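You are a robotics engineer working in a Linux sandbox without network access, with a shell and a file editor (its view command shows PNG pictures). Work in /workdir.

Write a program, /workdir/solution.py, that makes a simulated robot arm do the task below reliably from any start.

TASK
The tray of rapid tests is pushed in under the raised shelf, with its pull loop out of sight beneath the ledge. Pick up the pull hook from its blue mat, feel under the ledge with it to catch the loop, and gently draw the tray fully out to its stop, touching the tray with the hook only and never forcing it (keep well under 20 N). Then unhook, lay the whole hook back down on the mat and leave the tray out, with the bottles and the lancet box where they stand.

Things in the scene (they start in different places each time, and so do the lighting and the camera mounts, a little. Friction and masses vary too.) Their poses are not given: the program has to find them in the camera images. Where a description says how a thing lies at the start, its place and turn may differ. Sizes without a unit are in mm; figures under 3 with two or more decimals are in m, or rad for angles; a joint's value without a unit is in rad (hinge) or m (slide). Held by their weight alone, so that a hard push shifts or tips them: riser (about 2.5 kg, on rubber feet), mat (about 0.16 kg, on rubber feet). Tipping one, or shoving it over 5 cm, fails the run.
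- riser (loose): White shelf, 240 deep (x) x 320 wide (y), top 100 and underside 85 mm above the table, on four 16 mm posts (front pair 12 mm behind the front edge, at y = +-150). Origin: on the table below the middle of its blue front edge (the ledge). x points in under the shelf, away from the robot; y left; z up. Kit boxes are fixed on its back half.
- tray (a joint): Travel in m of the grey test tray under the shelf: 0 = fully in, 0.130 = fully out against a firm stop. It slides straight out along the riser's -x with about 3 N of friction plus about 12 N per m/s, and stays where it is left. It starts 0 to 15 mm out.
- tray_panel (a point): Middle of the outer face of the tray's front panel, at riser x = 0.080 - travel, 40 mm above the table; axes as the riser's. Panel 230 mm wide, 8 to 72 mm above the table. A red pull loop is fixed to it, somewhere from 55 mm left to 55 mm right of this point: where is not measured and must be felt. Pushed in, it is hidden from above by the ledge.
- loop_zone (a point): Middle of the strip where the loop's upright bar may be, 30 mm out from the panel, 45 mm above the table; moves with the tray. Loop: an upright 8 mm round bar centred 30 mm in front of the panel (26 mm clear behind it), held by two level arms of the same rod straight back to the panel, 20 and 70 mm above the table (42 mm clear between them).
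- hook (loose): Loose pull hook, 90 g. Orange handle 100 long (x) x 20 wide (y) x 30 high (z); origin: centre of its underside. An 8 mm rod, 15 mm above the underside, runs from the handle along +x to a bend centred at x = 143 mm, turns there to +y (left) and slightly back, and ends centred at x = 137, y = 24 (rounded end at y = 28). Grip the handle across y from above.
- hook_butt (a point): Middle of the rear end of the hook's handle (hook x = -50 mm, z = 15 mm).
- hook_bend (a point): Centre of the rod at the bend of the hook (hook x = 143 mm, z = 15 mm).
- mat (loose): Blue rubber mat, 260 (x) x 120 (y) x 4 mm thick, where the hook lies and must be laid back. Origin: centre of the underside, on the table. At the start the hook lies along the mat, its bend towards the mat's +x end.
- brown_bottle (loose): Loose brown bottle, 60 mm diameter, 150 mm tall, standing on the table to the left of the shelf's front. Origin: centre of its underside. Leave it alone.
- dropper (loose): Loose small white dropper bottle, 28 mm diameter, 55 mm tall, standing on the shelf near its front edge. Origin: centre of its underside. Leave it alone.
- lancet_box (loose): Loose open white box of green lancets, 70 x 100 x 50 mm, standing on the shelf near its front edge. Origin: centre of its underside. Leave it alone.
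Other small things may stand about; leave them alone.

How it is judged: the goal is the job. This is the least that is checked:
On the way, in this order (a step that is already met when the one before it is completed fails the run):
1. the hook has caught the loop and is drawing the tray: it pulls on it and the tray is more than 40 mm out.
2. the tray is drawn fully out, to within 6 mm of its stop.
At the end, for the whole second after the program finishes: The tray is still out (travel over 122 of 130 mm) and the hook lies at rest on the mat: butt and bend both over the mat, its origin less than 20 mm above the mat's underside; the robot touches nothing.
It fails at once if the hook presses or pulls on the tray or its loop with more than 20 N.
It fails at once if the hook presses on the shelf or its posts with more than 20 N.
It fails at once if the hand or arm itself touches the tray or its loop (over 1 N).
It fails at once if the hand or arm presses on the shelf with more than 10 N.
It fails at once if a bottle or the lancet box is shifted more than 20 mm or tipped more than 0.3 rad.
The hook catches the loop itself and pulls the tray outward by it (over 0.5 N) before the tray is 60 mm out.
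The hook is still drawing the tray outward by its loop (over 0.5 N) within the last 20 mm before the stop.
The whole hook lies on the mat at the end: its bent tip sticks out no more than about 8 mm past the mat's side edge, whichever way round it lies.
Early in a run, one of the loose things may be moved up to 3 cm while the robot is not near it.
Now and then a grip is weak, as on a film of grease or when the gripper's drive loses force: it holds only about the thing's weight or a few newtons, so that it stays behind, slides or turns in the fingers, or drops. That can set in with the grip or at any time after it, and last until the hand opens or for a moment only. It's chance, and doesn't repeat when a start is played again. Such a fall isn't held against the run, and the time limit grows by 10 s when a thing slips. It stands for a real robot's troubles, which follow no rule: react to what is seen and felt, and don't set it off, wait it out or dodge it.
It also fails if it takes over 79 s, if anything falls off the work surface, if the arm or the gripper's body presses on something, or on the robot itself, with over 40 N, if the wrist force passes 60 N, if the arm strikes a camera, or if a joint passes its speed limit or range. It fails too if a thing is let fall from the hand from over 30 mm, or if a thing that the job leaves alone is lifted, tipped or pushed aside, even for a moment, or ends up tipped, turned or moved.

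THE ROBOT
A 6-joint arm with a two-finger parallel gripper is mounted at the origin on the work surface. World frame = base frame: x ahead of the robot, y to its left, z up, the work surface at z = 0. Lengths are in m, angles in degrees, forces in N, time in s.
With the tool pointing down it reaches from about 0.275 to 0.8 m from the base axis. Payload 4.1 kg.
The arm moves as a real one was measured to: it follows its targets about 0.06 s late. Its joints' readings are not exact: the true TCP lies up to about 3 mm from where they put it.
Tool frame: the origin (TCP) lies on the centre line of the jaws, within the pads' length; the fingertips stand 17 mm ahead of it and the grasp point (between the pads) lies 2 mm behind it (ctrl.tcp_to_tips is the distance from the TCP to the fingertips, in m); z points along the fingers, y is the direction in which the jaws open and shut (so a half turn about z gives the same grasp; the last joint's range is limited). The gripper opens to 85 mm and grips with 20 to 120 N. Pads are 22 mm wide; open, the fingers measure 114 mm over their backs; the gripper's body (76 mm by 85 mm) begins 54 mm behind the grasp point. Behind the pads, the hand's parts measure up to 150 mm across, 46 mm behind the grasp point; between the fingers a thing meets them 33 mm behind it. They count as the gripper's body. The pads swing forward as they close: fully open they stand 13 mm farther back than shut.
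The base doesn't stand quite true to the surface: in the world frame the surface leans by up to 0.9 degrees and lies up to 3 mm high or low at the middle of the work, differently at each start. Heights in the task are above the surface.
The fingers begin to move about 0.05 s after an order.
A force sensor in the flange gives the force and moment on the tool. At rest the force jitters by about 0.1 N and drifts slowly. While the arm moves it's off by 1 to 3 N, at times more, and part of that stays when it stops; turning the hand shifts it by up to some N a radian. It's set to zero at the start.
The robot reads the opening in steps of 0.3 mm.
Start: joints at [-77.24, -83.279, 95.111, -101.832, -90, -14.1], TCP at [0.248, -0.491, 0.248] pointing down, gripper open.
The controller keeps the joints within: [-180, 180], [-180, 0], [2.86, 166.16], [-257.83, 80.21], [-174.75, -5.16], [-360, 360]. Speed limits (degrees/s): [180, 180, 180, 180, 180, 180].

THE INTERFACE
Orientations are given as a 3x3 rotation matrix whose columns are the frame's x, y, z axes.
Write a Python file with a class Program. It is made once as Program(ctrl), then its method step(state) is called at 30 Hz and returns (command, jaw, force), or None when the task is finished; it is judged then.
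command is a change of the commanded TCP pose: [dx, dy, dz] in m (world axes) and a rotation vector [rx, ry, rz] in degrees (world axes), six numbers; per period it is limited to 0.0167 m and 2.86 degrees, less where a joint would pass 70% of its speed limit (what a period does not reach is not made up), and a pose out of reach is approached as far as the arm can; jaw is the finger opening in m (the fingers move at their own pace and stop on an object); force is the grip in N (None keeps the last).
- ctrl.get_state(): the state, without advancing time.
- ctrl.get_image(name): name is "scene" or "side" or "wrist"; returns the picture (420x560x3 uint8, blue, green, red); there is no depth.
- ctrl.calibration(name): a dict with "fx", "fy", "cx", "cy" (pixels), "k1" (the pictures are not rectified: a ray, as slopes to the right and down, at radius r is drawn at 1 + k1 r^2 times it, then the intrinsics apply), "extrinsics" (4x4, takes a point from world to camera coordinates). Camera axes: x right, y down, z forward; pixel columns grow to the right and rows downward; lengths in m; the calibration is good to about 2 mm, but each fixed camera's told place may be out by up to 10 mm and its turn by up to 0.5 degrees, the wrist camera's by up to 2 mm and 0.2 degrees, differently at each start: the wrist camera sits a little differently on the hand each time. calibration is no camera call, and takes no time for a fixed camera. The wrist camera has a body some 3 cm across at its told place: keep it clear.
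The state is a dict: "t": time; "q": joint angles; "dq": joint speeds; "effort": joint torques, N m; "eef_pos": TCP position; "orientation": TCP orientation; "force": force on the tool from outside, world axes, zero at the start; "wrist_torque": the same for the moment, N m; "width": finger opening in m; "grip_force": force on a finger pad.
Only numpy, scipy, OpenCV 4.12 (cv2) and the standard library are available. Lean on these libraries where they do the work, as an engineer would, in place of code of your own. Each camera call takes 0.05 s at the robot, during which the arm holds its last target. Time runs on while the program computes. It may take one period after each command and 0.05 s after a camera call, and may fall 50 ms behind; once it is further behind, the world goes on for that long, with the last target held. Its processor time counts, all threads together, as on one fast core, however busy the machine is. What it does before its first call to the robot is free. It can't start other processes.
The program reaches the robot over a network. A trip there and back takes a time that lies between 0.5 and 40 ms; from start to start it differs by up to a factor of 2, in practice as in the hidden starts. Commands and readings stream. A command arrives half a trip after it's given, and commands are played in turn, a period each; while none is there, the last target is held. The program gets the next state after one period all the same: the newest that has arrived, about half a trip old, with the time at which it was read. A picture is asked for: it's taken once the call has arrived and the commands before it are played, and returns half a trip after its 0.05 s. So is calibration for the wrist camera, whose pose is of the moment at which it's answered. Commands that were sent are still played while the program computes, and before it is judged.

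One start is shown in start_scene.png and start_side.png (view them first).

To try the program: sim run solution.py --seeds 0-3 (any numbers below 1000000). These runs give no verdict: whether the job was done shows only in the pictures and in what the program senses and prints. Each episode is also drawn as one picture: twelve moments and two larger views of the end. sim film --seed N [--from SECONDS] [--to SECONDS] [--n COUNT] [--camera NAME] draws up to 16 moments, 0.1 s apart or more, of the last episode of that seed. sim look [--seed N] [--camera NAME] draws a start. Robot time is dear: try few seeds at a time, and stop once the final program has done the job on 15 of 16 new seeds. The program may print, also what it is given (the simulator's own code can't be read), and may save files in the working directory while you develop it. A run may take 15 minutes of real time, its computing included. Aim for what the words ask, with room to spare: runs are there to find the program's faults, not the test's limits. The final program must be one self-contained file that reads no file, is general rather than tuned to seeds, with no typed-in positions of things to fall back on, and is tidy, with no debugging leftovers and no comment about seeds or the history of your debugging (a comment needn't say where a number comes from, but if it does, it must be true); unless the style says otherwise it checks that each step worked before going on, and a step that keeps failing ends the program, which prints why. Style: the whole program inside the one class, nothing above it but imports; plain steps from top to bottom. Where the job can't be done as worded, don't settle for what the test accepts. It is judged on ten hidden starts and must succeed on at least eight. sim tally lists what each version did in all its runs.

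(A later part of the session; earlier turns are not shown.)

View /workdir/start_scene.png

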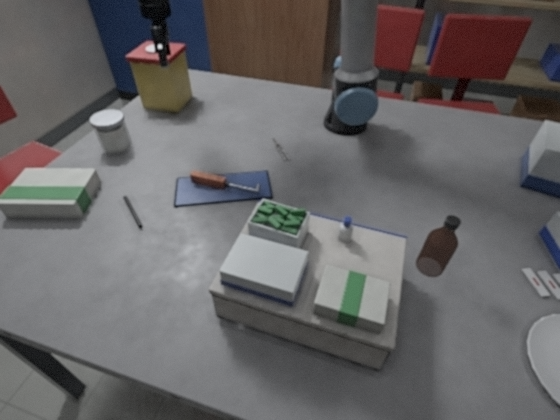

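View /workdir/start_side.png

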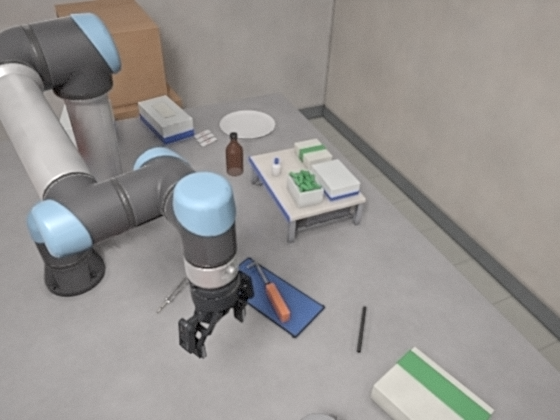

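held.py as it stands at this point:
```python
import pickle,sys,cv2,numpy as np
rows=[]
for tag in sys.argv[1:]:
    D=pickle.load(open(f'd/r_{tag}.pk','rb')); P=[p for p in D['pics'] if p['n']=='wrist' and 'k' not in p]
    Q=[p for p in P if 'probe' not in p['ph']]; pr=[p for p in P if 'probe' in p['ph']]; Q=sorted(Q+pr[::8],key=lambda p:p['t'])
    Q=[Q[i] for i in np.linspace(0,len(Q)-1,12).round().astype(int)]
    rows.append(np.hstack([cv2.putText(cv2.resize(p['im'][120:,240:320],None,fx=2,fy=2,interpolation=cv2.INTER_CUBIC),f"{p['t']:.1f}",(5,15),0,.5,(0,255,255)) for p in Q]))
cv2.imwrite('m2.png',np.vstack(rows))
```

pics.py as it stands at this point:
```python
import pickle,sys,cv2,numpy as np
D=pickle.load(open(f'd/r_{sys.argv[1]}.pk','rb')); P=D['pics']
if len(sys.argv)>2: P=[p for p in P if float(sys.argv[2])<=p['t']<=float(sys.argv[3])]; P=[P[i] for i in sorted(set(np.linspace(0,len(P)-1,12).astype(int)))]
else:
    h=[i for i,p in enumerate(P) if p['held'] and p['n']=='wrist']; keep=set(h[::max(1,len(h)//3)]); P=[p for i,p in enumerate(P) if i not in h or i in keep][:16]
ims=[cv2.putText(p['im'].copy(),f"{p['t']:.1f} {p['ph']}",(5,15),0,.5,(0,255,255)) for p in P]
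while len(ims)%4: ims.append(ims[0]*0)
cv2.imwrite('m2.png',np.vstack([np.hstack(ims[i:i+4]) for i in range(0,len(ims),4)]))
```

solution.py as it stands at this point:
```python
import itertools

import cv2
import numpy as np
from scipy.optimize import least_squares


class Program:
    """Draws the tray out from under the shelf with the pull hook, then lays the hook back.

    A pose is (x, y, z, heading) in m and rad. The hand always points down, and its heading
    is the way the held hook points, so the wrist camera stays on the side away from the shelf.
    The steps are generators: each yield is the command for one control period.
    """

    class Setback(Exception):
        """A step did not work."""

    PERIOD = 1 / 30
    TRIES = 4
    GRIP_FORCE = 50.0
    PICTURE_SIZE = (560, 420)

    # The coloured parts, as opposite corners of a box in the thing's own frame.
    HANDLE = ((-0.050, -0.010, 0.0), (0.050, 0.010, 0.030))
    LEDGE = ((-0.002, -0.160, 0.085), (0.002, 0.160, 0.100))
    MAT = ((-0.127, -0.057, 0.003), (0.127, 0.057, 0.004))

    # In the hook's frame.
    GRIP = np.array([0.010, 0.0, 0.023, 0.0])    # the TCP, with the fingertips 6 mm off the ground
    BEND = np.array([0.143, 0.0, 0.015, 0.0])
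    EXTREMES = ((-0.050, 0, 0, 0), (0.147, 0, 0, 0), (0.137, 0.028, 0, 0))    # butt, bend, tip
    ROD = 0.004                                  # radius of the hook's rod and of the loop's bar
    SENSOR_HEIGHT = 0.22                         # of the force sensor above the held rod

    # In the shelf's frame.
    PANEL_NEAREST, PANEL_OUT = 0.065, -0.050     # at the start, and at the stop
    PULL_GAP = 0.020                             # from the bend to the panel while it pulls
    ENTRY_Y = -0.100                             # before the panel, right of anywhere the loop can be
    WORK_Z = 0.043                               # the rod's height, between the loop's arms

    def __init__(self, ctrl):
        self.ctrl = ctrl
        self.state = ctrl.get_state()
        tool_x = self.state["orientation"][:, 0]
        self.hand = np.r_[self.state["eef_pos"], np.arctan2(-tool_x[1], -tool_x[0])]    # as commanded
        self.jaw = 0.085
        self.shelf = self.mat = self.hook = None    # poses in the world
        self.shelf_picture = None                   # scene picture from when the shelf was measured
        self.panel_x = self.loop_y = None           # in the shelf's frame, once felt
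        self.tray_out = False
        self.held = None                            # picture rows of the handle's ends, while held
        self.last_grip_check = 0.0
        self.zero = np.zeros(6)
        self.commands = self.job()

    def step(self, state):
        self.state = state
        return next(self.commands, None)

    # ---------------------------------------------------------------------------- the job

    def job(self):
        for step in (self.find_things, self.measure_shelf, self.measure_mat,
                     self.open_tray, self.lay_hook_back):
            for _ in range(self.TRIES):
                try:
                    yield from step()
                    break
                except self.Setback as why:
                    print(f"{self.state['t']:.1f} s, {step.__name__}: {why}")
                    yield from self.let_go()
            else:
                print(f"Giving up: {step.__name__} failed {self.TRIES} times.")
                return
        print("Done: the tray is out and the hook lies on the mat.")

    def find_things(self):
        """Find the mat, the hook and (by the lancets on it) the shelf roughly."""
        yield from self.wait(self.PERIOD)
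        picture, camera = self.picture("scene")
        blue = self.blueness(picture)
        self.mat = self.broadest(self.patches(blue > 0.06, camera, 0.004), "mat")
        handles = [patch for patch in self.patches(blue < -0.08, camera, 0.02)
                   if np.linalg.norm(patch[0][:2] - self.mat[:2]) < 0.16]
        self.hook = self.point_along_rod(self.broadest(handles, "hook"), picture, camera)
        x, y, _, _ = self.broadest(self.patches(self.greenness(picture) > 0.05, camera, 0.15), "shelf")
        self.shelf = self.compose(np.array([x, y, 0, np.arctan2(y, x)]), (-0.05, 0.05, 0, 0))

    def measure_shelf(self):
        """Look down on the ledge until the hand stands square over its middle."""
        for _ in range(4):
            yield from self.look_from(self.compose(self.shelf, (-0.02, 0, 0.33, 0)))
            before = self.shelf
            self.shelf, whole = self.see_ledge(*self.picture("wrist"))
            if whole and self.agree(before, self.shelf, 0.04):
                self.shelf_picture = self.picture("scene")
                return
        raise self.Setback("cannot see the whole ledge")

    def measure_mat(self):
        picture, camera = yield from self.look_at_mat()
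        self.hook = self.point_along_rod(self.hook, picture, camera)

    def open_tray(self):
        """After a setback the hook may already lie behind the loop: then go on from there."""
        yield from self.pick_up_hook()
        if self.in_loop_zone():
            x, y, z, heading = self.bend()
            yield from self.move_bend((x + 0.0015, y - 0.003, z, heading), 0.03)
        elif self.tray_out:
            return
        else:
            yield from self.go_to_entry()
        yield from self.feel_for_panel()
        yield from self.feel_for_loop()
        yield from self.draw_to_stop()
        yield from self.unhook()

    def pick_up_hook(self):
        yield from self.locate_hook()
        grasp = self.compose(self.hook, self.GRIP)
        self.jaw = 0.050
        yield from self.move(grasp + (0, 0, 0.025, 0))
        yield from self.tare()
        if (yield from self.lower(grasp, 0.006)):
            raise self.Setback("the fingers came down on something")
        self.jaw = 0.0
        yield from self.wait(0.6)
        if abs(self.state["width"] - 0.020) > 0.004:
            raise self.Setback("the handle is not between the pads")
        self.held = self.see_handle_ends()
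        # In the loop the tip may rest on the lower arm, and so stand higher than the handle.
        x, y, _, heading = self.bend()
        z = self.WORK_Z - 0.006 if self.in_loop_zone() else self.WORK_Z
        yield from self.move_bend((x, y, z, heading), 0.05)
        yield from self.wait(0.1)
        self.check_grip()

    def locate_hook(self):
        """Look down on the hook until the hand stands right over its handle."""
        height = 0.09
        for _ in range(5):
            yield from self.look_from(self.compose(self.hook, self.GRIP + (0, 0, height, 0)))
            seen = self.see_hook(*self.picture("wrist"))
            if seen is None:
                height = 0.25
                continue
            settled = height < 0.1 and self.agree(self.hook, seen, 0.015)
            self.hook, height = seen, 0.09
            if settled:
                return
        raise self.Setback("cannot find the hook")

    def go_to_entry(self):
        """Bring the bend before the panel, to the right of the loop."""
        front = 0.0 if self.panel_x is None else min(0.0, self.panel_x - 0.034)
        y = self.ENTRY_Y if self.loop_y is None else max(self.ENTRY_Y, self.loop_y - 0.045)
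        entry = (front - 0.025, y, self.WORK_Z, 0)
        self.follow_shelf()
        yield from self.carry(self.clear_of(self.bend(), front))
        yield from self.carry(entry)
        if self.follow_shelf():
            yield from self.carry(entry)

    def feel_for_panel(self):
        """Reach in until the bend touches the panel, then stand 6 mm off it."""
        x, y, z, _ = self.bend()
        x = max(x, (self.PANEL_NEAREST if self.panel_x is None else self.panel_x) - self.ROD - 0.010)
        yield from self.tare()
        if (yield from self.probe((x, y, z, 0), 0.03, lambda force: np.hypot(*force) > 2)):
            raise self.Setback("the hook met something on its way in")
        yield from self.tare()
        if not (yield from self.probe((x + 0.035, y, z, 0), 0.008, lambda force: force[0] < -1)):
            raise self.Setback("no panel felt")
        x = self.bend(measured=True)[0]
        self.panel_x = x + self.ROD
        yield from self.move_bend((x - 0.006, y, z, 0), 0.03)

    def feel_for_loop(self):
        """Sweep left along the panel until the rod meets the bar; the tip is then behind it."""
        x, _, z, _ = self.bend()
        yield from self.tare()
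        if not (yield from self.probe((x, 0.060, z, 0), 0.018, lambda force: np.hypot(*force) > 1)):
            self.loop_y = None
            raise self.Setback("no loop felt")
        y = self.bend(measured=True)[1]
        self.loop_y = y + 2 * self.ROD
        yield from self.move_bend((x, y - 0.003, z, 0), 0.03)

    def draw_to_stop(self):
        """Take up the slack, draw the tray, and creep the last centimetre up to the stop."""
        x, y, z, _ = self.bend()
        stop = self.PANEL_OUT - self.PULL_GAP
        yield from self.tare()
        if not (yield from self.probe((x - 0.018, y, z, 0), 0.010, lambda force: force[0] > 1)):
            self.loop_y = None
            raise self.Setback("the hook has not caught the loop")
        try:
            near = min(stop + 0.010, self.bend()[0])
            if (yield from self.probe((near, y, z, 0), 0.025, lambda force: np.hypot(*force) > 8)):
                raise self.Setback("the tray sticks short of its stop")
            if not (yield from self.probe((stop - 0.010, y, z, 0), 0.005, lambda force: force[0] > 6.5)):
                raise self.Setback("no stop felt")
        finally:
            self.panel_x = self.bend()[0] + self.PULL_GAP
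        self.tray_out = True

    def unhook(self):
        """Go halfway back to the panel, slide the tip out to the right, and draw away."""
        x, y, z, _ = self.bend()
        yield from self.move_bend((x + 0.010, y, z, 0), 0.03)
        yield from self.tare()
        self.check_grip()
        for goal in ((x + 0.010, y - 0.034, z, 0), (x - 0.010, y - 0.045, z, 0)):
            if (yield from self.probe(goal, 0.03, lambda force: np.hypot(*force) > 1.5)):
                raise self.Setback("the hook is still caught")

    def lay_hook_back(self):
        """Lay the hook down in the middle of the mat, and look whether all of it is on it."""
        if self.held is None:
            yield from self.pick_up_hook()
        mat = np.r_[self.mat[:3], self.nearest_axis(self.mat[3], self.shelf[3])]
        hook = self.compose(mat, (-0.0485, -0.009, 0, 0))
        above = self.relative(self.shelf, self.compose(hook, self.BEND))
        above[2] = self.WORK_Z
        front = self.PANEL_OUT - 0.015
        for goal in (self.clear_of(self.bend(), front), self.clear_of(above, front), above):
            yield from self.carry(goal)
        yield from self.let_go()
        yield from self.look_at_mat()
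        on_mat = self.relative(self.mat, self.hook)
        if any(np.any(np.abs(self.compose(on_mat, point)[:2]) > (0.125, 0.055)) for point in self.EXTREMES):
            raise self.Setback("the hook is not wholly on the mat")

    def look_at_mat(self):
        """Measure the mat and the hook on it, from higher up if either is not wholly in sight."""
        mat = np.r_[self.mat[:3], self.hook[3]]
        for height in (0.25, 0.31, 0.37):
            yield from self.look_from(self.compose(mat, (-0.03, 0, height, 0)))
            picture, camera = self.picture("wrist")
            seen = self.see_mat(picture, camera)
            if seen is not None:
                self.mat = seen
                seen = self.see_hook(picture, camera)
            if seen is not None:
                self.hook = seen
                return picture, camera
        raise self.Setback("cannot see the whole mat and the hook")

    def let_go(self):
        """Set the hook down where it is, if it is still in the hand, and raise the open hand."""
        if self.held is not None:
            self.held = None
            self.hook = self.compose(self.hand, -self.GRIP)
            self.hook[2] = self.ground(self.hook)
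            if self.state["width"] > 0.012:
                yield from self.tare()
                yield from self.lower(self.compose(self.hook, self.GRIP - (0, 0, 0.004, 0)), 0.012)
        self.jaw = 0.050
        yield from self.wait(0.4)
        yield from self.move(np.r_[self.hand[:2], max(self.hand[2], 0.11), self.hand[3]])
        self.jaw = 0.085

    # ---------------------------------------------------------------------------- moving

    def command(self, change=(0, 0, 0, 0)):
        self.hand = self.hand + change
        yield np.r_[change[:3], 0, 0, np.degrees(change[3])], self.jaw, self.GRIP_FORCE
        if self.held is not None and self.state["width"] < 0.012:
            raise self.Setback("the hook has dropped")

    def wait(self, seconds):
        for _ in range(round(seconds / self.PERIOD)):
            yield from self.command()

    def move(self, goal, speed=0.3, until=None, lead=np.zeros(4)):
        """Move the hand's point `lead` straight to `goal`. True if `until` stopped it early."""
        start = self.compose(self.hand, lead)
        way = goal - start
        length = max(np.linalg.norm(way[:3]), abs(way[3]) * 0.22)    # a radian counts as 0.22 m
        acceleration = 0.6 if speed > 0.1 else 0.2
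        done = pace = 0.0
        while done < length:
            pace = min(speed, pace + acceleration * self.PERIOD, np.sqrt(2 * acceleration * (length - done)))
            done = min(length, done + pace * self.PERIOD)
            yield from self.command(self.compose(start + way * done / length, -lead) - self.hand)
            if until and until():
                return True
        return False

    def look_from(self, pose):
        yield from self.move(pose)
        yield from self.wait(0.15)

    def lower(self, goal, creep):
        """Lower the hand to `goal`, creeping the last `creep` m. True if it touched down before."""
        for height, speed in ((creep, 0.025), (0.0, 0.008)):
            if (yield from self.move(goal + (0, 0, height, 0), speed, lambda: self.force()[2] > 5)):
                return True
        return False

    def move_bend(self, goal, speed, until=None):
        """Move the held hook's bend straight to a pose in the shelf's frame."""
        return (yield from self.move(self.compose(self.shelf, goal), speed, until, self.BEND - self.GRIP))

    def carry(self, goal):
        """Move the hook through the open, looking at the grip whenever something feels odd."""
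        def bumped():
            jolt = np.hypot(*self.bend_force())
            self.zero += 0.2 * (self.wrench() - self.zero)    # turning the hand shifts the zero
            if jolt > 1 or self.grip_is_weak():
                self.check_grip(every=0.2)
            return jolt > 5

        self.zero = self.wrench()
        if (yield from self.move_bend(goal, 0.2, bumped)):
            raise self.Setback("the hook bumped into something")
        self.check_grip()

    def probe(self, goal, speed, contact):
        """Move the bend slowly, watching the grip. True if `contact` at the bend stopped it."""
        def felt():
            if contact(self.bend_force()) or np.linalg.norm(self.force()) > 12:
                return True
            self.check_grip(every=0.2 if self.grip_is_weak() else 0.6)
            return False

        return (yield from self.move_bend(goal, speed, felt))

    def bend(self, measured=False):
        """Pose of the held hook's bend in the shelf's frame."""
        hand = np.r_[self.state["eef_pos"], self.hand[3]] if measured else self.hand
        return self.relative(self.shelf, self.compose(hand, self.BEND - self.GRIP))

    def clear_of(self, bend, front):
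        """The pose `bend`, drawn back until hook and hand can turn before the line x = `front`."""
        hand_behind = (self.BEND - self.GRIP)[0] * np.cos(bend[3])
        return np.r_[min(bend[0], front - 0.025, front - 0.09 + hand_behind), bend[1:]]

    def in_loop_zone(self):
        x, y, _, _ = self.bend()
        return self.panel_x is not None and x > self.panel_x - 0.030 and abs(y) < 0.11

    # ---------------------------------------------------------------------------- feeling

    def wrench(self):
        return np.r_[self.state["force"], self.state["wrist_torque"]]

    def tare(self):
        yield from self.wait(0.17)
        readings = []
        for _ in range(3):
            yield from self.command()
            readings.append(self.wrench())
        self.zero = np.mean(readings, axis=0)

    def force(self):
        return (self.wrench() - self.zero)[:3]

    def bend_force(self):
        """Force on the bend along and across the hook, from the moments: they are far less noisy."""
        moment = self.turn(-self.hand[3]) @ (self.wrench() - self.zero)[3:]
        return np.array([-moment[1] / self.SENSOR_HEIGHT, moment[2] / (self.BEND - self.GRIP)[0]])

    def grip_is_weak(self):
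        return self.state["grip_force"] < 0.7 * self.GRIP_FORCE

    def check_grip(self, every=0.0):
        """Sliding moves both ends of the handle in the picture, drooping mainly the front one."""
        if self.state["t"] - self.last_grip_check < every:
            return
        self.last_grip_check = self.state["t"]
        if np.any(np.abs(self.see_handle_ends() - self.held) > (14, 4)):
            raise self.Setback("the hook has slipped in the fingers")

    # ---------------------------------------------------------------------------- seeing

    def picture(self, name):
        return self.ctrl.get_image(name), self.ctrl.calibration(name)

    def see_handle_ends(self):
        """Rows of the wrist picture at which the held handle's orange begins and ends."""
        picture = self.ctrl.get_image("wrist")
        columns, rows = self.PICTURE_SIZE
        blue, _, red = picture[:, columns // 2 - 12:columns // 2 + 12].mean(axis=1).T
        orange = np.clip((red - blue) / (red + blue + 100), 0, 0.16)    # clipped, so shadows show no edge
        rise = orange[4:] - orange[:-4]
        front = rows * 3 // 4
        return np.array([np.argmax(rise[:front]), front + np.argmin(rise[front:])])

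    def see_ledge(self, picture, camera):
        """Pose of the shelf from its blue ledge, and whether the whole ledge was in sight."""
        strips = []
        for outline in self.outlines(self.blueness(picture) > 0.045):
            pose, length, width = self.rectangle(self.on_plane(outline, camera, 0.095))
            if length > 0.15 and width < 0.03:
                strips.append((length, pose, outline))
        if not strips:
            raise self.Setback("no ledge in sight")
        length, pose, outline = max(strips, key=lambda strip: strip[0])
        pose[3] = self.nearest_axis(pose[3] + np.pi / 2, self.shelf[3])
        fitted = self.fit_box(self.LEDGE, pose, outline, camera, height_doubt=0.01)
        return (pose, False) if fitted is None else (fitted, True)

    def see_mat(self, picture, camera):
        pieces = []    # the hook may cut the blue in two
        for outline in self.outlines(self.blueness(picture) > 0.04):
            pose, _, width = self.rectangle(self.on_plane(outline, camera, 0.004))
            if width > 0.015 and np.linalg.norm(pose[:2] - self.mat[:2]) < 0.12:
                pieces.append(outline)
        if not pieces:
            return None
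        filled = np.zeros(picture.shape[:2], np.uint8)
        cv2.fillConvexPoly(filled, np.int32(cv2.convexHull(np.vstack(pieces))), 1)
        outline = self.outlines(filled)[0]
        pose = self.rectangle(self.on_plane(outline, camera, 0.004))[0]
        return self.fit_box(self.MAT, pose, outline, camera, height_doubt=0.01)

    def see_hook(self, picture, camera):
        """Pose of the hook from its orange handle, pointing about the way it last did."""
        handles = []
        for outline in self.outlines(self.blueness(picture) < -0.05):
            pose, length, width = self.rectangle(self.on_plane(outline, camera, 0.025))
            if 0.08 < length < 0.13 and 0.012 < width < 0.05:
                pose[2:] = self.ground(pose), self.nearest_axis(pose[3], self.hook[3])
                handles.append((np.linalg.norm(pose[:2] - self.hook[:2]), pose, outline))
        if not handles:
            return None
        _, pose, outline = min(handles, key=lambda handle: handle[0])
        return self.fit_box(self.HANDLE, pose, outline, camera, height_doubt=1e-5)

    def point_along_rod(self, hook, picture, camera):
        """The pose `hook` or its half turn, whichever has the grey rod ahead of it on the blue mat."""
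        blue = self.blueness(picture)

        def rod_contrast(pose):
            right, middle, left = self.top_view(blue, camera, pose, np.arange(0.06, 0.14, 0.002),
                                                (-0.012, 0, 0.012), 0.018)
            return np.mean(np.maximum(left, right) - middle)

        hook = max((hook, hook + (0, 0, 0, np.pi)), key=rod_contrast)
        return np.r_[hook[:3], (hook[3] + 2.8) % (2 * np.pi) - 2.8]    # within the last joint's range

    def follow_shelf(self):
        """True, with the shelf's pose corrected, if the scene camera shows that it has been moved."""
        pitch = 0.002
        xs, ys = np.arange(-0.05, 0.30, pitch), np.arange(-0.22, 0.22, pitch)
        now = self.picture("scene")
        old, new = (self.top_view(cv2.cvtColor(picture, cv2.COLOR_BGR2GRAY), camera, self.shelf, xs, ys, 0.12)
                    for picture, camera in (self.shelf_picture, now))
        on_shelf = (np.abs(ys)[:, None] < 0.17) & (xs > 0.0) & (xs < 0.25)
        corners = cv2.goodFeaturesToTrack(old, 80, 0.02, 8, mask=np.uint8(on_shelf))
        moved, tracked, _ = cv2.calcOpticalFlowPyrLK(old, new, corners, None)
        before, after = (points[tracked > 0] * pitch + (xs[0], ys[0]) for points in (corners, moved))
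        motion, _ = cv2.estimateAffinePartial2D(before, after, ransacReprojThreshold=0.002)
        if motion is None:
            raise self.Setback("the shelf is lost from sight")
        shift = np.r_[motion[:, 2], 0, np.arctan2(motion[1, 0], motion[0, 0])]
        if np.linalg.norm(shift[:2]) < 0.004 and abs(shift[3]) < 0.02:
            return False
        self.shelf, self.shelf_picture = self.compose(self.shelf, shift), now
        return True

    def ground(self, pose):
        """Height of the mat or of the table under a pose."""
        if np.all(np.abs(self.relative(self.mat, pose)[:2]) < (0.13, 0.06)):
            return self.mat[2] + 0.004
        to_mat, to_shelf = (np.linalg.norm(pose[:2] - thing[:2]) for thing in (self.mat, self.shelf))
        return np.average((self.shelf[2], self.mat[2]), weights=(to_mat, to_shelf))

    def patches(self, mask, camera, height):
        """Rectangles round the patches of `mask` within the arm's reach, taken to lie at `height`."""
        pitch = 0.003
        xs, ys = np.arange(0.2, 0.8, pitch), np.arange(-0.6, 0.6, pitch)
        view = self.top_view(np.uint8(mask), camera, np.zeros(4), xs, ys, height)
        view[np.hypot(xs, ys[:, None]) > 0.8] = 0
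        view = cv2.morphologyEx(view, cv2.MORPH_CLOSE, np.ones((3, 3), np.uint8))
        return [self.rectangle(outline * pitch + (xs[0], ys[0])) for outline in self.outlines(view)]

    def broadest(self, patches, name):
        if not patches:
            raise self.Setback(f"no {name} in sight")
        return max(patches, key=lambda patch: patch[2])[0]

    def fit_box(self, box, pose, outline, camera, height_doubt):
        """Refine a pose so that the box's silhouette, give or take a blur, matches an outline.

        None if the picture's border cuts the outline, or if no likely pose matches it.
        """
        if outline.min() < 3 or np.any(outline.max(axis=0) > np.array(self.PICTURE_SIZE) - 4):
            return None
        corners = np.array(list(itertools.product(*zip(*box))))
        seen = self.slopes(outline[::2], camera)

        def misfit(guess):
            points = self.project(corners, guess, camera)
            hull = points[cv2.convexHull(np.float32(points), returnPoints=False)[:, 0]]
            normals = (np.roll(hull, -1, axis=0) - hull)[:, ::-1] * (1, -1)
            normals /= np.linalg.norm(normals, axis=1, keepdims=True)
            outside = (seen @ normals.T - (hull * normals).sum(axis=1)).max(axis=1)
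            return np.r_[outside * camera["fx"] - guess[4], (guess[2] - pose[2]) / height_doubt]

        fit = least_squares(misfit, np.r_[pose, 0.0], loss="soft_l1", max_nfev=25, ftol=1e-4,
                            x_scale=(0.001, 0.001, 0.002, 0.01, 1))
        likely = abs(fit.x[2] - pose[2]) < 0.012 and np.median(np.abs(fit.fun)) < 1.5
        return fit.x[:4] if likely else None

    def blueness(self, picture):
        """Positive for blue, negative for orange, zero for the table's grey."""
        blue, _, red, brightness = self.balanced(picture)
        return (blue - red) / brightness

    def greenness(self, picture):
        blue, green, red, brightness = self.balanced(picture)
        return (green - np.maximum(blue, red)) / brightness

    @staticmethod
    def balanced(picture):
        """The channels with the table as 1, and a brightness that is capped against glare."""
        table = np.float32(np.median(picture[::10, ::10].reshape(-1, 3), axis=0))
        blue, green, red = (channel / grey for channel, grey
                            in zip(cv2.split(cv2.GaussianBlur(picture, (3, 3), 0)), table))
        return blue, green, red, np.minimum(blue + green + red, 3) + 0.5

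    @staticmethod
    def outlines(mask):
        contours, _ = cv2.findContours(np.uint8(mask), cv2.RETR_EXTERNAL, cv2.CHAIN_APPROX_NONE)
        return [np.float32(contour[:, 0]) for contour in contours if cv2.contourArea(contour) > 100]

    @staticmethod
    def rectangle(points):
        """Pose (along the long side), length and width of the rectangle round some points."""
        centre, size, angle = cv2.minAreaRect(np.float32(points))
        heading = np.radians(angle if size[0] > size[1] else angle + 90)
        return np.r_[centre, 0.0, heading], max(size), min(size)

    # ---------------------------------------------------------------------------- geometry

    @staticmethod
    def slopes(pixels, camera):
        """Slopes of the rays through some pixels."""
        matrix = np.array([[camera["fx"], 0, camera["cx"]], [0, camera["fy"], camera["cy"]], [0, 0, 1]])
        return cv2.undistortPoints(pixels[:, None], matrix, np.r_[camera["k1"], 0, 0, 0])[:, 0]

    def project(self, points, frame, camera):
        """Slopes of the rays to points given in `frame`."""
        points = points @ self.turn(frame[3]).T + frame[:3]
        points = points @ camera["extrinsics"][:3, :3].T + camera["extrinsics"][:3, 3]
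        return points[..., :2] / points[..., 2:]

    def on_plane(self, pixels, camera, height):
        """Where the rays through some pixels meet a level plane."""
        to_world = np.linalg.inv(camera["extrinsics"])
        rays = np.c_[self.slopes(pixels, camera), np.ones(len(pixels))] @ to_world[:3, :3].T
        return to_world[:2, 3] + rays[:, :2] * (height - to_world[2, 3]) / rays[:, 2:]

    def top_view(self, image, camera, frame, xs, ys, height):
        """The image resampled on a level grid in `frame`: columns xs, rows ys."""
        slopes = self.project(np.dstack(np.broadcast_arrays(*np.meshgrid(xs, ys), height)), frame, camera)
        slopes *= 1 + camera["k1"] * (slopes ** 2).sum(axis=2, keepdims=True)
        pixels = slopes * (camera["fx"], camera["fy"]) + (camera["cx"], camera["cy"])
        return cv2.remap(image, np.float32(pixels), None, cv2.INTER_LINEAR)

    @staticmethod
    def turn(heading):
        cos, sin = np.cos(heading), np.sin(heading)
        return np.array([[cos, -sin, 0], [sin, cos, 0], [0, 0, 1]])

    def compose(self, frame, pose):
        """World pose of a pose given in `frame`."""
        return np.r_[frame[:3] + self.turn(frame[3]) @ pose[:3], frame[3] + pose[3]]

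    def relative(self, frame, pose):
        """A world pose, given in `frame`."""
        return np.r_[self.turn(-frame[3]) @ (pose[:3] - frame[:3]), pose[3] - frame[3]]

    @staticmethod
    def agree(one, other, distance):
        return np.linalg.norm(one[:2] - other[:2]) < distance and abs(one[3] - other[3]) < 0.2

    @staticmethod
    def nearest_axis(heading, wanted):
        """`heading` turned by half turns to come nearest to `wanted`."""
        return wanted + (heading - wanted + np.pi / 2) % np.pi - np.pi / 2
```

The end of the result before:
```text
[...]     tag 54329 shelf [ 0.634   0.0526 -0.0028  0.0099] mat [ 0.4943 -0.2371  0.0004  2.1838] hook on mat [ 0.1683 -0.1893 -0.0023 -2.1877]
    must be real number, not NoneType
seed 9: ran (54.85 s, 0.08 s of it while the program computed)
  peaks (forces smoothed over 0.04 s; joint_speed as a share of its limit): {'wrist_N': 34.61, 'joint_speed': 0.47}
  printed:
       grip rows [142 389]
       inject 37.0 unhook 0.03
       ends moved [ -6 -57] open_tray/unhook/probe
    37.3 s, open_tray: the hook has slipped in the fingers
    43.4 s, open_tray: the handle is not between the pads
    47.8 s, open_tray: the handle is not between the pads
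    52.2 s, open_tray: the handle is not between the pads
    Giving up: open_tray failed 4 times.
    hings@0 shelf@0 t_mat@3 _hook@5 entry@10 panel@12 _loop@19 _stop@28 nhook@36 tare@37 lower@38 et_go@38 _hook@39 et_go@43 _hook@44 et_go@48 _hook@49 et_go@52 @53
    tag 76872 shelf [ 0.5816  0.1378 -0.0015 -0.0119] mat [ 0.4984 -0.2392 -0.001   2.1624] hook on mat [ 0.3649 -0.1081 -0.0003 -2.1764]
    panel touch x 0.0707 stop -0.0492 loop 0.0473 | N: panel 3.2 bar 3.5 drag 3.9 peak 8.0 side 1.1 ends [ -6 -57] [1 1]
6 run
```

```bash
cd /workdir; cat > drop.py <<'E'
import pickle,sys,cv2,numpy as np
rows=[]
for tag in sys.argv[1:]:
    D=pickle.load(open(f'd/r_{tag}.pk','rb')); P=D['pics']
    i=[i for i,p in enumerate(P) if 'locate' in p['ph']]; i=[j for j in i if P[j]['t']>12]
    Q=[P[i[0]-1],P[i[0]],P[i[1]] if len(i)>1 else P[-1],P[-2]]
    rows.append(np.hstack([cv2.putText(p['im'].copy(),f"{p['t']:.1f} {p['ph']}",(5,15),0,.5,(0,255,255)) for p in Q]))
    print(tag,[(round(l['t'],1),round(l['width'],4),l['force'].round(0).tolist()) for a,l in zip(D['log'][1:],D['log']) if 'let_go' in a['ph'] and 'let_go' not in l['ph']])
cv2.imwrite('m2.png',np.vstack(rows))
E
python3 drop.py 23492 39759 54329 76872 18647
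```

View /workdir/m2.png

```text
23492 [(12.6, 0.0299, [0.0, 3.0, 0.0]), (18.1, 0.0292, [1.0, 5.0, 2.0]), (22.6, 0.0299, [1.0, 4.0, 0.0]), (27.2, 0.0289, [-1.0, 6.0, 4.0])]
39759 [(29.3, 0.0299, [1.0, -6.0, 0.0]), (34.7, 0.0286, [3.0, -5.0, 4.0]), (39.2, 0.0299, [1.0, -6.0, 1.0]), (43.8, 0.0286, [2.0, -5.0, 3.0])]
54329 [(26.1, 0.0286, [-0.0, 9.0, 0.0]), (30.8, 0.0286, [1.0, 9.0, 3.0]), (35.2, 0.0286, [1.0, 9.0, 3.0]), (39.7, 0.0286, [-0.0, 10.0, 3.0])]
76872 [(37.3, 0.0299, [-4.0, -0.0, -0.0]), (43.3, 0.0286, [-5.0, -1.0, 4.0]), (47.8, 0.0286, [-4.0, -1.0, 4.0]), (52.2, 0.0286, [-5.0, -1.0, 4.0])]
18647 [(41.0, 0.0299, [-3.0, -2.0, -1.0]), (46.3, 0.0289, [-5.0, -4.0, 2.0]), (52.5, 0.0192, [-4.0, -4.0, -2.0])]
```

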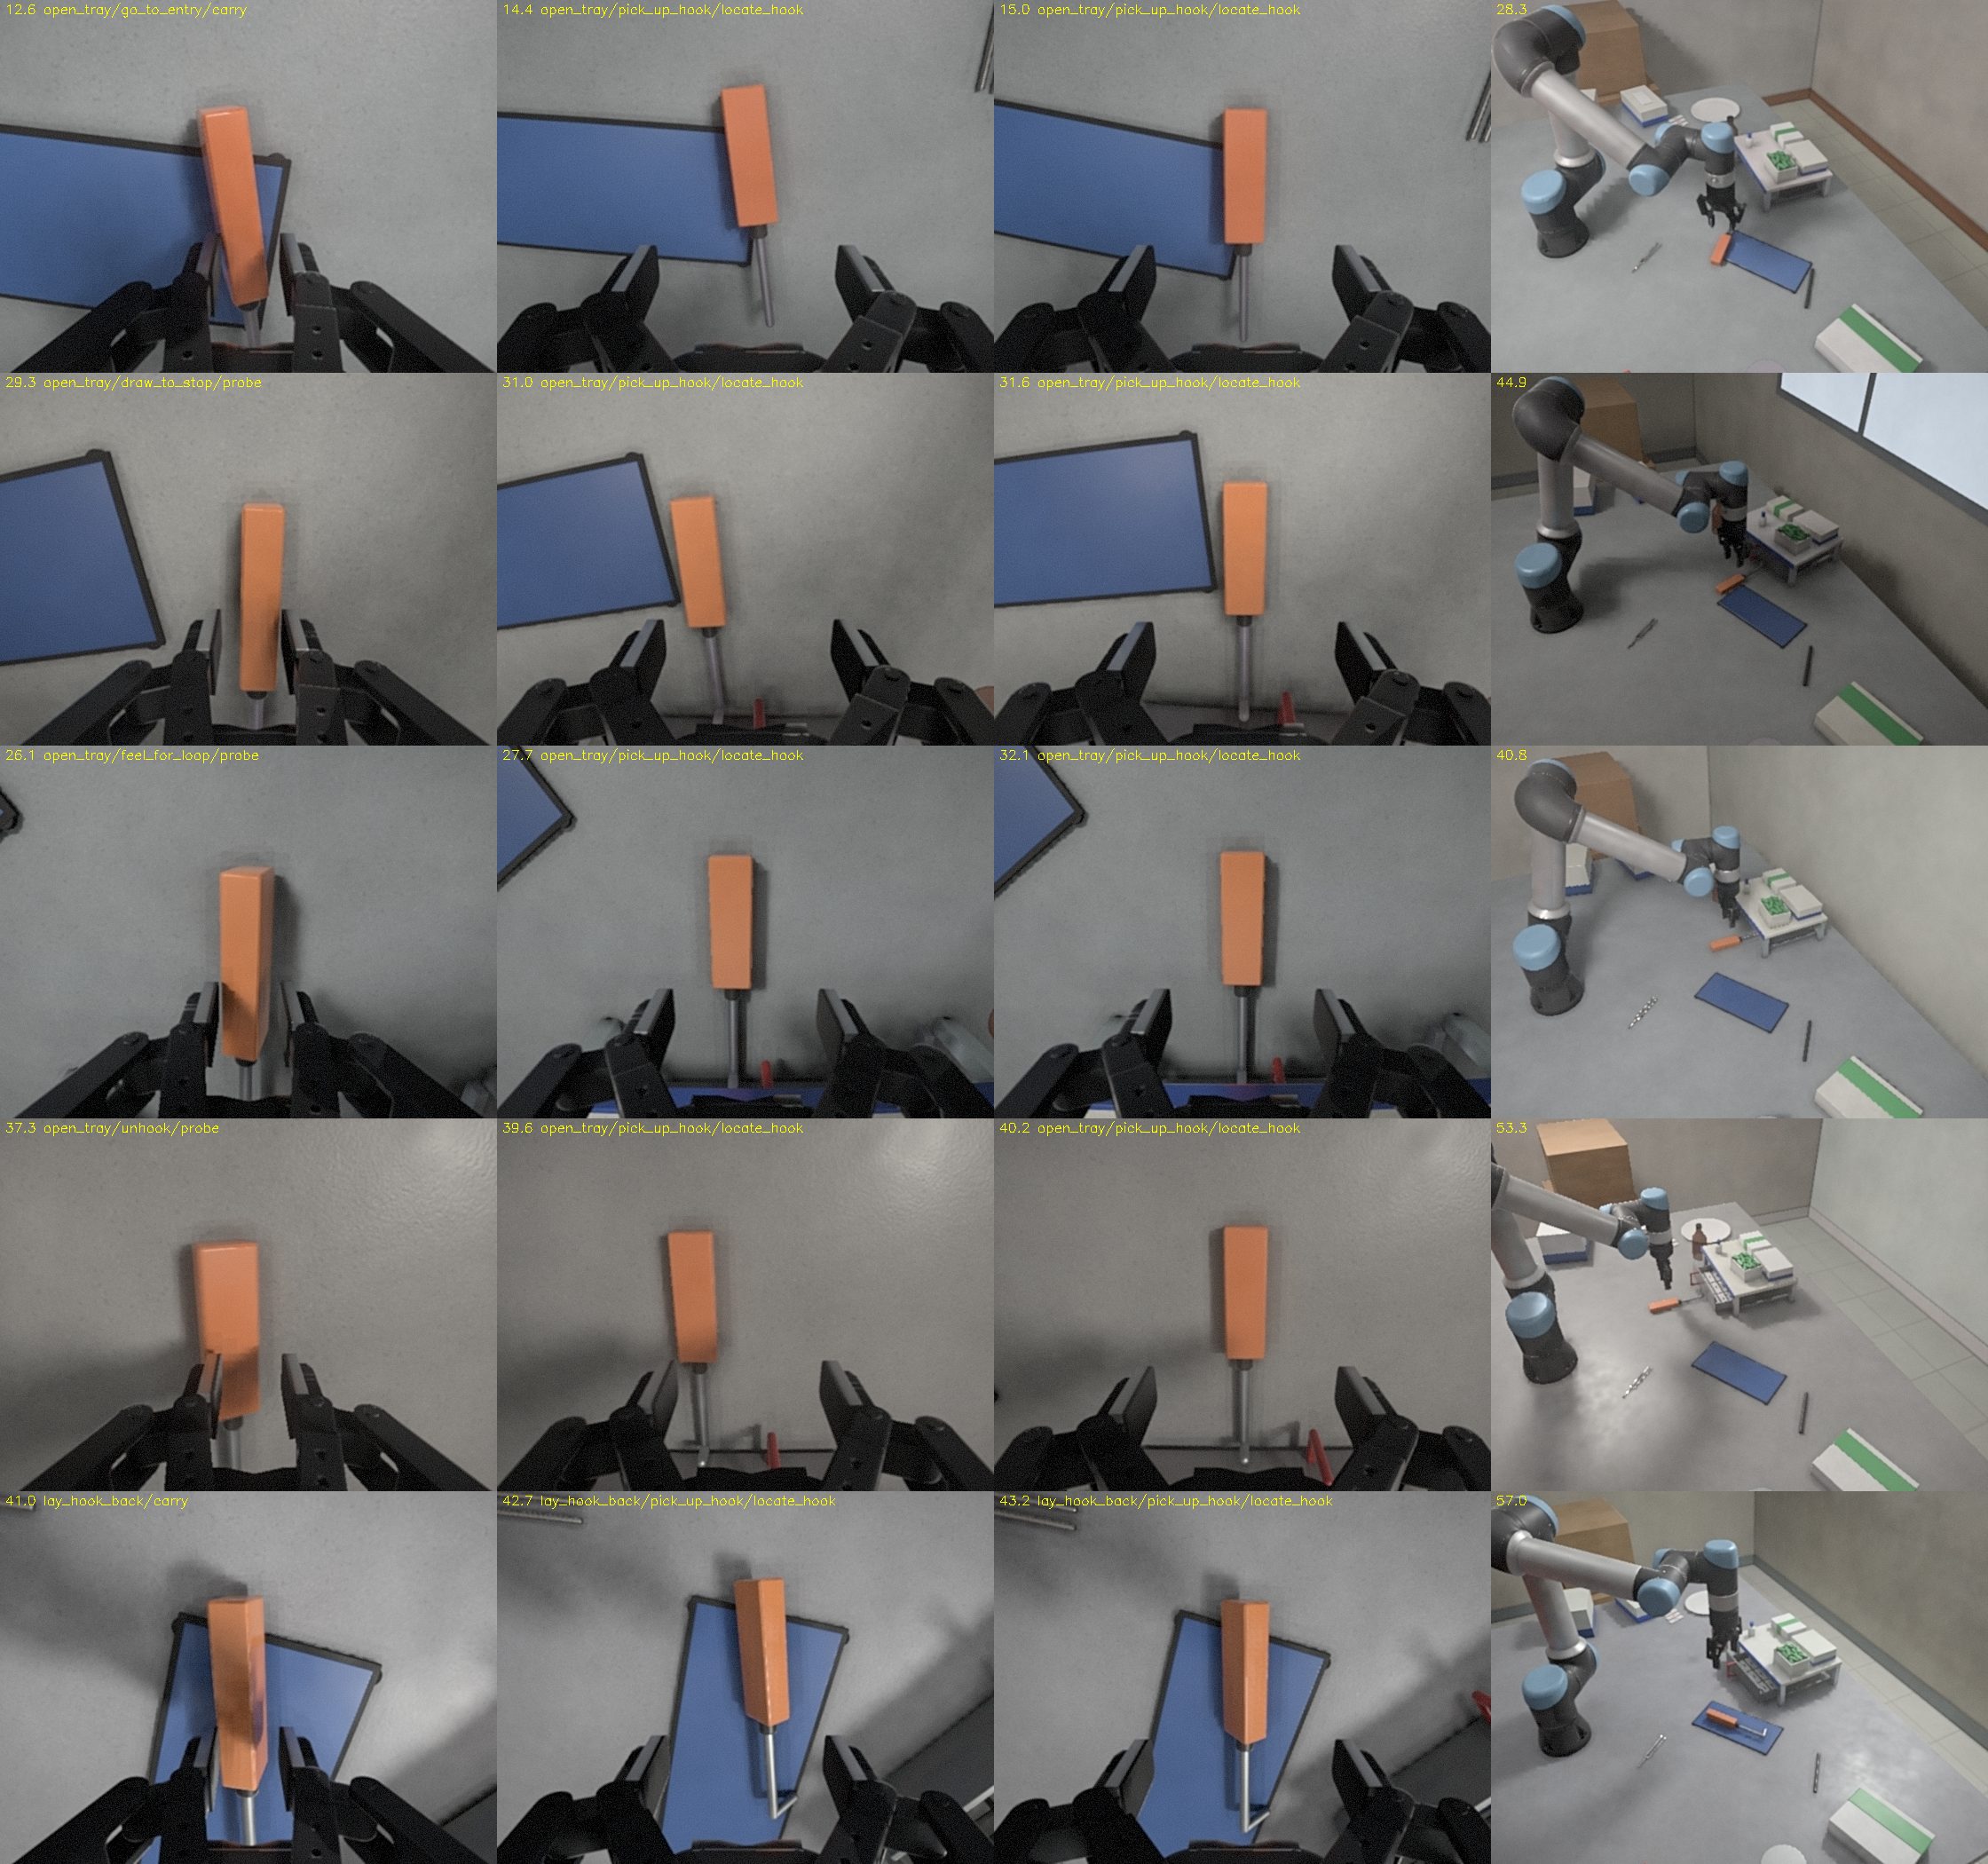

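```bash
cd /workdir; python3 - <<'E'
s=open('solution.py').read()
def rep(a,b,n=1):
    global s
    assert s.count(a)==n,(s.count(a),a); s=s.replace(a,b)
rep('''    A pose is (x, y, z, heading) in m and rad. The hand always points down, and its heading
    is the way the held hook points, so the wrist camera stays on the side away from the shelf.
    The steps are generators: each yield is the command for one control period.
''','''    A pose is (x, y, z, heading) in m and rad. The hand points down, and its heading is the way
    the held hook points, so the wrist camera stays on the side away from the shelf. The hand
    leans only to use a hook that has dropped onto its side. The steps are generators: each
    yield is the command for one control period.
''')
rep('''    LEDGE = (''','''    HANDLE_ON_SIDE = ((-0.050, -0.015, 0.0), (0.050, 0.015, 0.020))
    LEDGE = (''')
rep('''    WORK_Z = 0.043                               # the rod's height, between the loop's arms
''','''    ROD_Z, LOW_ROD_Z = 0.043, 0.038              # between the loop's arms; lower if the tip stands high
''')
rep('''        self.jaw = 0.085
        self.shelf = self.mat''','''        self.lean = 0.0                             # of the hand, to its left
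        self.jaw = 0.085
        self.shelf = self.mat''')
rep('''        self.tray_out = False
''','''        self.tray_out = False
        self.toppled = False                        # whether the hook is not upright
        self.rod_z = self.ROD_Z
''')
a=s.index("    def pick_up_hook"); b=s.index("    def locate_hook")
s=s[:a]+'''    def pick_up_hook(self):
        yield from self.locate_hook()
        # Closing off centre rights a hook that leans on its tip; one on its side just slides over.
        grasp = self.compose(self.hook, self.GRIP - (0, 0.011 if self.toppled else 0, 0, 0))
        self.jaw = 0.072 if self.toppled else 0.050
        yield from self.move(grasp + (0, 0, 0.025, 0))
        yield from self.tare()
        if (yield from self.lower(grasp, 0.025, creep=0.006)):
            raise self.Setback("the fingers came down on something")
        self.jaw = 0.0
        yield from self.wait(0.8)
        if not 0.016 < self.state["width"] < 0.032:
            raise self.Setback("the handle is not between the pads")
        self.toppled = self.state["width"] > 0.025
        self.held = self.see_handle_ends()
        # In the loop the tip may have rested on the lower arm, and so stand higher than the handle.
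        self.rod_z = self.LOW_ROD_Z if self.toppled or self.in_loop_zone() else self.ROD_Z
        x, y, _, heading = self.bend()
        yield from self.move_bend((x, y, self.rod_z, heading), 0.05)
        yield from self.wait(0.1)
        self.check_grip()

'''+s[b:]
rep('''        entry = (front - 0.025, y, self.WORK_Z, 0)
''','''        entry = (front - 0.025, y, self.rod_z, 0)
''')
rep('''        if self.follow_shelf():
            yield from self.carry(entry)
''','''        if self.toppled:
            yield from self.lean_to(np.pi / 4)    # the tip, which stood up, now reaches left too
        self.follow_shelf()
        yield from self.carry(entry)
''')
rep('''                raise self.Setback("the hook is still caught")
''','''                raise self.Setback("the hook is still caught")
        yield from self.lean_to(0.0)
''')
rep("above[2] = self.WORK_Z","above[2] = self.rod_z")
a=s.index("        if self.held is not None:\n            self.held = None"); b=s.index("        self.jaw = 0.050\n        yield from self.wait(0.4)")
s=s[:a]+'''        if self.held is not None:
            self.held = None
            yield from self.lean_to(0.0)
            self.hook = self.compose(self.hand, -self.GRIP)
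            self.hook[2] = self.ground(self.hook)
            yield from self.tare()
            if self.state["width"] > 0.012:
                yield from self.lower(self.compose(self.hook, self.GRIP - (0, 0, 0.004, 0)), 0.015, creep=0.008)
'''+s[b:]
rep('''        self.jaw = 0.050
        yield from self.wait(0.4)''','''        self.jaw = max(0.050, self.jaw)
        yield from self.wait(0.4)''')
rep('''    def command(self, change=(0, 0, 0, 0)):
        self.hand = self.hand + change
        yield np.r_[change[:3], 0, 0, np.degrees(change[3])], self.jaw, self.GRIP_FORCE
''','''    def command(self, change=(0, 0, 0, 0), lean=0.0):
        self.hand, self.lean = self.hand + change, self.lean + lean
        rotation = self.turn(self.hand[3]) @ (-lean, 0, change[3])
        yield np.r_[change[:3], np.degrees(rotation)], self.jaw, self.GRIP_FORCE
''')
rep('''    def lower(self, goal, creep):
        """Lower the hand to `goal`, creeping the last `creep` m. True if it touched down before."""
        for height, speed in ((creep, 0.025), (0.0, 0.008)):
            if (yield from self.move(goal + (0, 0, height, 0), speed, lambda: self.force()[2] > 5)):
                return True
        return False
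''','''    def lower(self, goal, speed, creep):
        """Lower the hand to `goal`, creeping the last `creep` m. True if it touched down before."""
        for height, pace in ((creep, speed), (0.0, 0.008)):
            if (yield from self.move(goal + (0, 0, height, 0), pace, lambda: self.force()[2] > 5)):
                return True
        return False

    def lean_to(self, angle):
        if abs(angle - self.lean) > 1e-6:
            for part in np.diff(np.cos(np.linspace(np.pi, 0, 40))) / 2 * (angle - self.lean):
                yield from self.command(lean=part)
''')
rep("speed, until, self.BEND - self.GRIP))","speed, until, self.bend_in_hand()))")
rep('''        return self.relative(self.shelf, self.compose(hand, self.BEND - self.GRIP))
''','''        return self.relative(self.shelf, self.compose(hand, self.bend_in_hand()))

    def bend_in_hand(self):
        below = self.GRIP[2] - (0.010 if self.toppled else self.BEND[2])
        return np.r_[self.BEND[0] - self.GRIP[0], -below * np.sin(self.lean), -below * np.cos(self.lean), 0]
''')
rep("hand_behind = (self.BEND - self.GRIP)[0] * np.cos(bend[3])","hand_behind = self.bend_in_hand()[0] * np.cos(bend[3])")
rep('''        x, y, _, _ = self.bend()
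        return self.panel_x is not None and x > self.panel_x - 0.030 and abs(y) < 0.11
''','''        if self.panel_x is None or self.toppled:
            return False
        x, y, _, _ = self.bend()
        return x > self.panel_x - 0.030 and abs(y) < 0.11
''')
rep('''        return np.array([-moment[1] / self.SENSOR_HEIGHT, moment[2] / (self.BEND - self.GRIP)[0]])
''','''        along = -moment[1] / (self.SENSOR_HEIGHT * np.cos(self.lean))
        across = (moment[2] - along * self.SENSOR_HEIGHT * np.sin(self.lean)) / self.bend_in_hand()[0]
        return np.array([along, across])
''')
rep('''                handles.append((np.linalg.norm(pose[:2] - self.hook[:2]), pose, outline))
''','''                handles.append((np.linalg.norm(pose[:2] - self.hook[:2]), pose, width, outline))
''')
rep('''        _, pose, outline = min(handles, key=lambda handle: handle[0])
        return self.fit_box(self.HANDLE, pose, outline, camera, height_doubt=1e-5)
''','''        _, pose, width, outline = min(handles, key=lambda handle: handle[0])
        self.toppled = width > 0.029
        box = self.HANDLE_ON_SIDE if self.toppled else self.HANDLE
        return self.fit_box(box, pose, outline, camera, height_doubt=1e-5)
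''')
rep("abs(fit.x[2] - pose[2]) < 0.012","abs(fit.x[2] - pose[2]) < 0.015")
open('solution.py','w').write(s)
E
cat > off5.py <<'E'
import pickle,glob,numpy as np,solution
from solution import Program
P=Program.__new__(Program)
for f in sorted(glob.glob('d/r_*')):
    D=pickle.load(open(f,'rb')); P.shelf,P.mat=D['shelf'],D['mat']; o=[]
    for p in D['pics']:
        if 'locate' in p['ph'] and 'k' in p:
            for ol in P.outlines(P.blueness(p['im'])<-.05):
                _,l,w=P.rectangle(P.on_plane(ol,p['k'],.025))
                if .08<l<.13: o.append(f"{l*1e3:.0f}x{w*1e3:.1f}")
    print(f,*o)
E
python3 off5.py
cat solution.py devtail.py > dev.py; cat >> dev.py <<'E'
INJECT={'23492':[('go_to_entry',1.8,.03,.15)],'39759':[('draw_to_stop',4,.03,.15)],'18647':[('carry',1.2,.03,.15)],'54329':[('feel_for_loop',4.6,.03,.15)],'76872':[('unhook',0.9,.03,.15)]}
E
sim run dev.py --seeds 4,6,7,8,9 | grep -v drawn
```

```text
d/r_18647.pk 109x22.5 111x36.6 113x36.0 110x25.0
d/r_23492.pk 112x23.2 93x6.4 107x37.0 108x35.5 106x35.2 107x35.1
d/r_29016.pk 106x22.0 108x23.3
d/r_39759.pk 111x23.0 104x34.4 104x34.0 104x34.1 104x34.6
d/r_4035.pk 106x21.7
d/r_54329.pk 108x22.7 101x32.5 101x32.4 101x32.4
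d/r_65348.pk 108x21.7
d/r_74537.pk 106x22.1 108x27.4 108x28.0 106x23.7
d/r_76872.pk 109x22.4 101x34.3 101x34.1 101x33.7 101x33.8
d/r_96551.pk 107x22.1 87x76.9
seed 4: ran (52.24 s, 0.07 s of it while the program computed)
  peaks (forces smoothed over 0.04 s; joint_speed as a share of its limit): {'wrist_N': 14.97, 'joint_speed': 0.57}
  printed:
       grip rows [149 383]
       inject 12.5 go_to_entry 0.03
       ends moved [-25 -38] open_tray/go_to_entry/carry
    12.8 s, open_tray: the hook has slipped in the fingers
       grip rows [144 385]
    Done: the tray is out and the hook lies on the mat.
    hings@0 shelf@0 t_mat@3 _hook@6 entry@11 tare@13 lower@13 et_go@13 _hook@14 entry@19 panel@20 _loop@26 _stop@32 nhook@41 carry@44 et_go@47 t_mat@50 @51
    tag 23492 shelf [ 0.6199  0.0286 -0.0017 -0.0326] mat [ 0.524  -0.2987 -0.0005  2.1997] hook on mat [ 0.0439  0.0099  0.004  -3.1113]
    panel touch x 0.0702 stop -0.0515 loop -0.0103 | N: panel 3.3 bar 3.4 drag 3.8 peak 8.1 side 1.4 ends [-25 -38] [2 2]
seed 6: ran (63.47 s, 0.09 s of it while the program computed)
  peaks (forces smoothed over 0.04 s; joint_speed as a share of its limit): {'wrist_N': 10.48, 'joint_speed': 0.49}
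  printed:
       grip rows [142 388]
       inject 29.2 draw_to_stop 0.03
       ends moved [  1 -28] open_tray/draw_to_stop/probe
    29.5 s, open_tray: the hook has slipped in the fingers
       grip rows [143 371]
    Done: the tray is out and the hook lies on the mat.
    hings@0 shelf@0 t_mat@4 _hook@5 entry@11 panel@12 _loop@18 _stop@25 tare@29 et_go@30 _hook@31 entry@35 panel@38 _loop@42 _stop@45 nhook@51 carry@55 et_go@57 t_mat@61 @62
    tag 39759 shelf [ 0.6637 -0.0032  0.0023  0.2649] mat [ 0.5644 -0.2236 -0.0009  2.0067] hook on mat [ 0.048   0.0095  0.004  -3.1465]
    panel touch x 0.0667 stop -0.0495 loop 0.0183 | N: panel 3.5 bar 3.1 drag 2.6 peak 7.4 side 1.5 ends [ -2 -28] [2 1]
seed 7: ran (54.64 s, 0.11 s of it while the program computed)
  peaks (forces smoothed over 0.04 s; joint_speed as a share of its limit): {'wrist_N': 16.9, 'joint_speed': 0.54}
  printed:
       grip rows [148 390]
       inject 41.0 carry 0.03
       ends moved [-32 -55] lay_hook_back/carry
    41.2 s, lay_hook_back: the hook has slipped in the fingers
       grip rows [142 375]
    Done: the tray is out and the hook lies on the mat.
    hings@0 shelf@0 t_mat@3 _hook@5 entry@10 panel@12 _loop@19 _stop@28 nhook@37 carry@40 tare@41 et_go@42 _hook@43 carry@48 et_go@48 t_mat@52 @53
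    tag 18647 shelf [ 0.6297 -0.0159  0.0005  0.0418] mat [ 0.4791 -0.1886 -0.0025  2.1892] hook on mat [ 0.0479  0.0101  0.004  -3.1498]
    panel touch x 0.0784 stop -0.0483 loop 0.0437 | N: panel 3.2 bar 3.3 drag 3.5 peak 7.8 side 1.1 ends [-32 -55] [6 1]
seed 8: ran (67.17 s, 0.12 s of it while the program computed)
  peaks (forces smoothed over 0.04 s; joint_speed as a share of its limit): {'wrist_N': 15.0, 'joint_speed': 0.52}
  printed:
       grip rows [148 386]
       inject 26.2 feel_for_loop 0.03
       ends moved [-14 -33] open_tray/feel_for_loop/probe
    26.4 s, open_tray: the hook has slipped in the fingers
       grip rows [143 371]
    Done: the tray is out and the hook lies on the mat.
    hings@0 shelf@0 t_mat@4 _hook@7 entry@12 panel@16 _loop@22 tare@26 et_go@27 _hook@28 entry@32 panel@35 _loop@41 _stop@46 nhook@55 carry@59 et_go@61 t_mat@65 @66
    tag 54329 shelf [ 0.634   0.0526 -0.0028  0.0099] mat [ 0.4941 -0.2408 -0.0006  2.183 ] hook on mat [ 0.0514  0.0083  0.004  -3.1486]
    panel touch x 0.0688 stop -0.0488 loop -0.0085 | N: panel 3.2 bar 4.1 drag 3.5 peak 8.3 side 2.0 ends [-14 -33] [3 1]
seed 9: ran (60.92 s, 0.09 s of it while the program computed)
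  peaks (forces smoothed over 0.04 s; joint_speed as a share of its limit): {'wrist_N': 14.45, 'joint_speed': 0.47}
  printed:
       grip rows [142 389]
       inject 37.3 unhook 0.03
       ends moved [ -7 -46] open_tray/unhook/probe
    37.6 s, open_tray: the hook has slipped in the fingers
       grip rows [142 370]
       ends moved [-2 -8] lay_hook_back/carry
    44.3 s, lay_hook_back: the hook has slipped in the fingers
       grip rows [142 371]
    Done: the tray is out and the hook lies on the mat.
    hings@0 shelf@0 t_mat@3 _hook@5 entry@10 panel@13 _loop@19 _stop@28 nhook@36 tare@38 et_go@38 _hook@39 carry@44 tare@44 lower@45 et_go@46 _hook@47 carry@52 et_go@55 t_mat@58 @59
    tag 76872 shelf [ 0.5816  0.1378 -0.0015 -0.0119] mat [ 0.4987 -0.2395 -0.0034  2.1638] hook on mat [ 0.0499  0.0097  0.004  -3.1493]
    panel touch x 0.0707 stop -0.0492 loop 0.0473 | N: panel 3.3 bar 3.3 drag 3.9 peak 8.2 side 1.2 ends [ -7 -46] [1 1]
5 run
```

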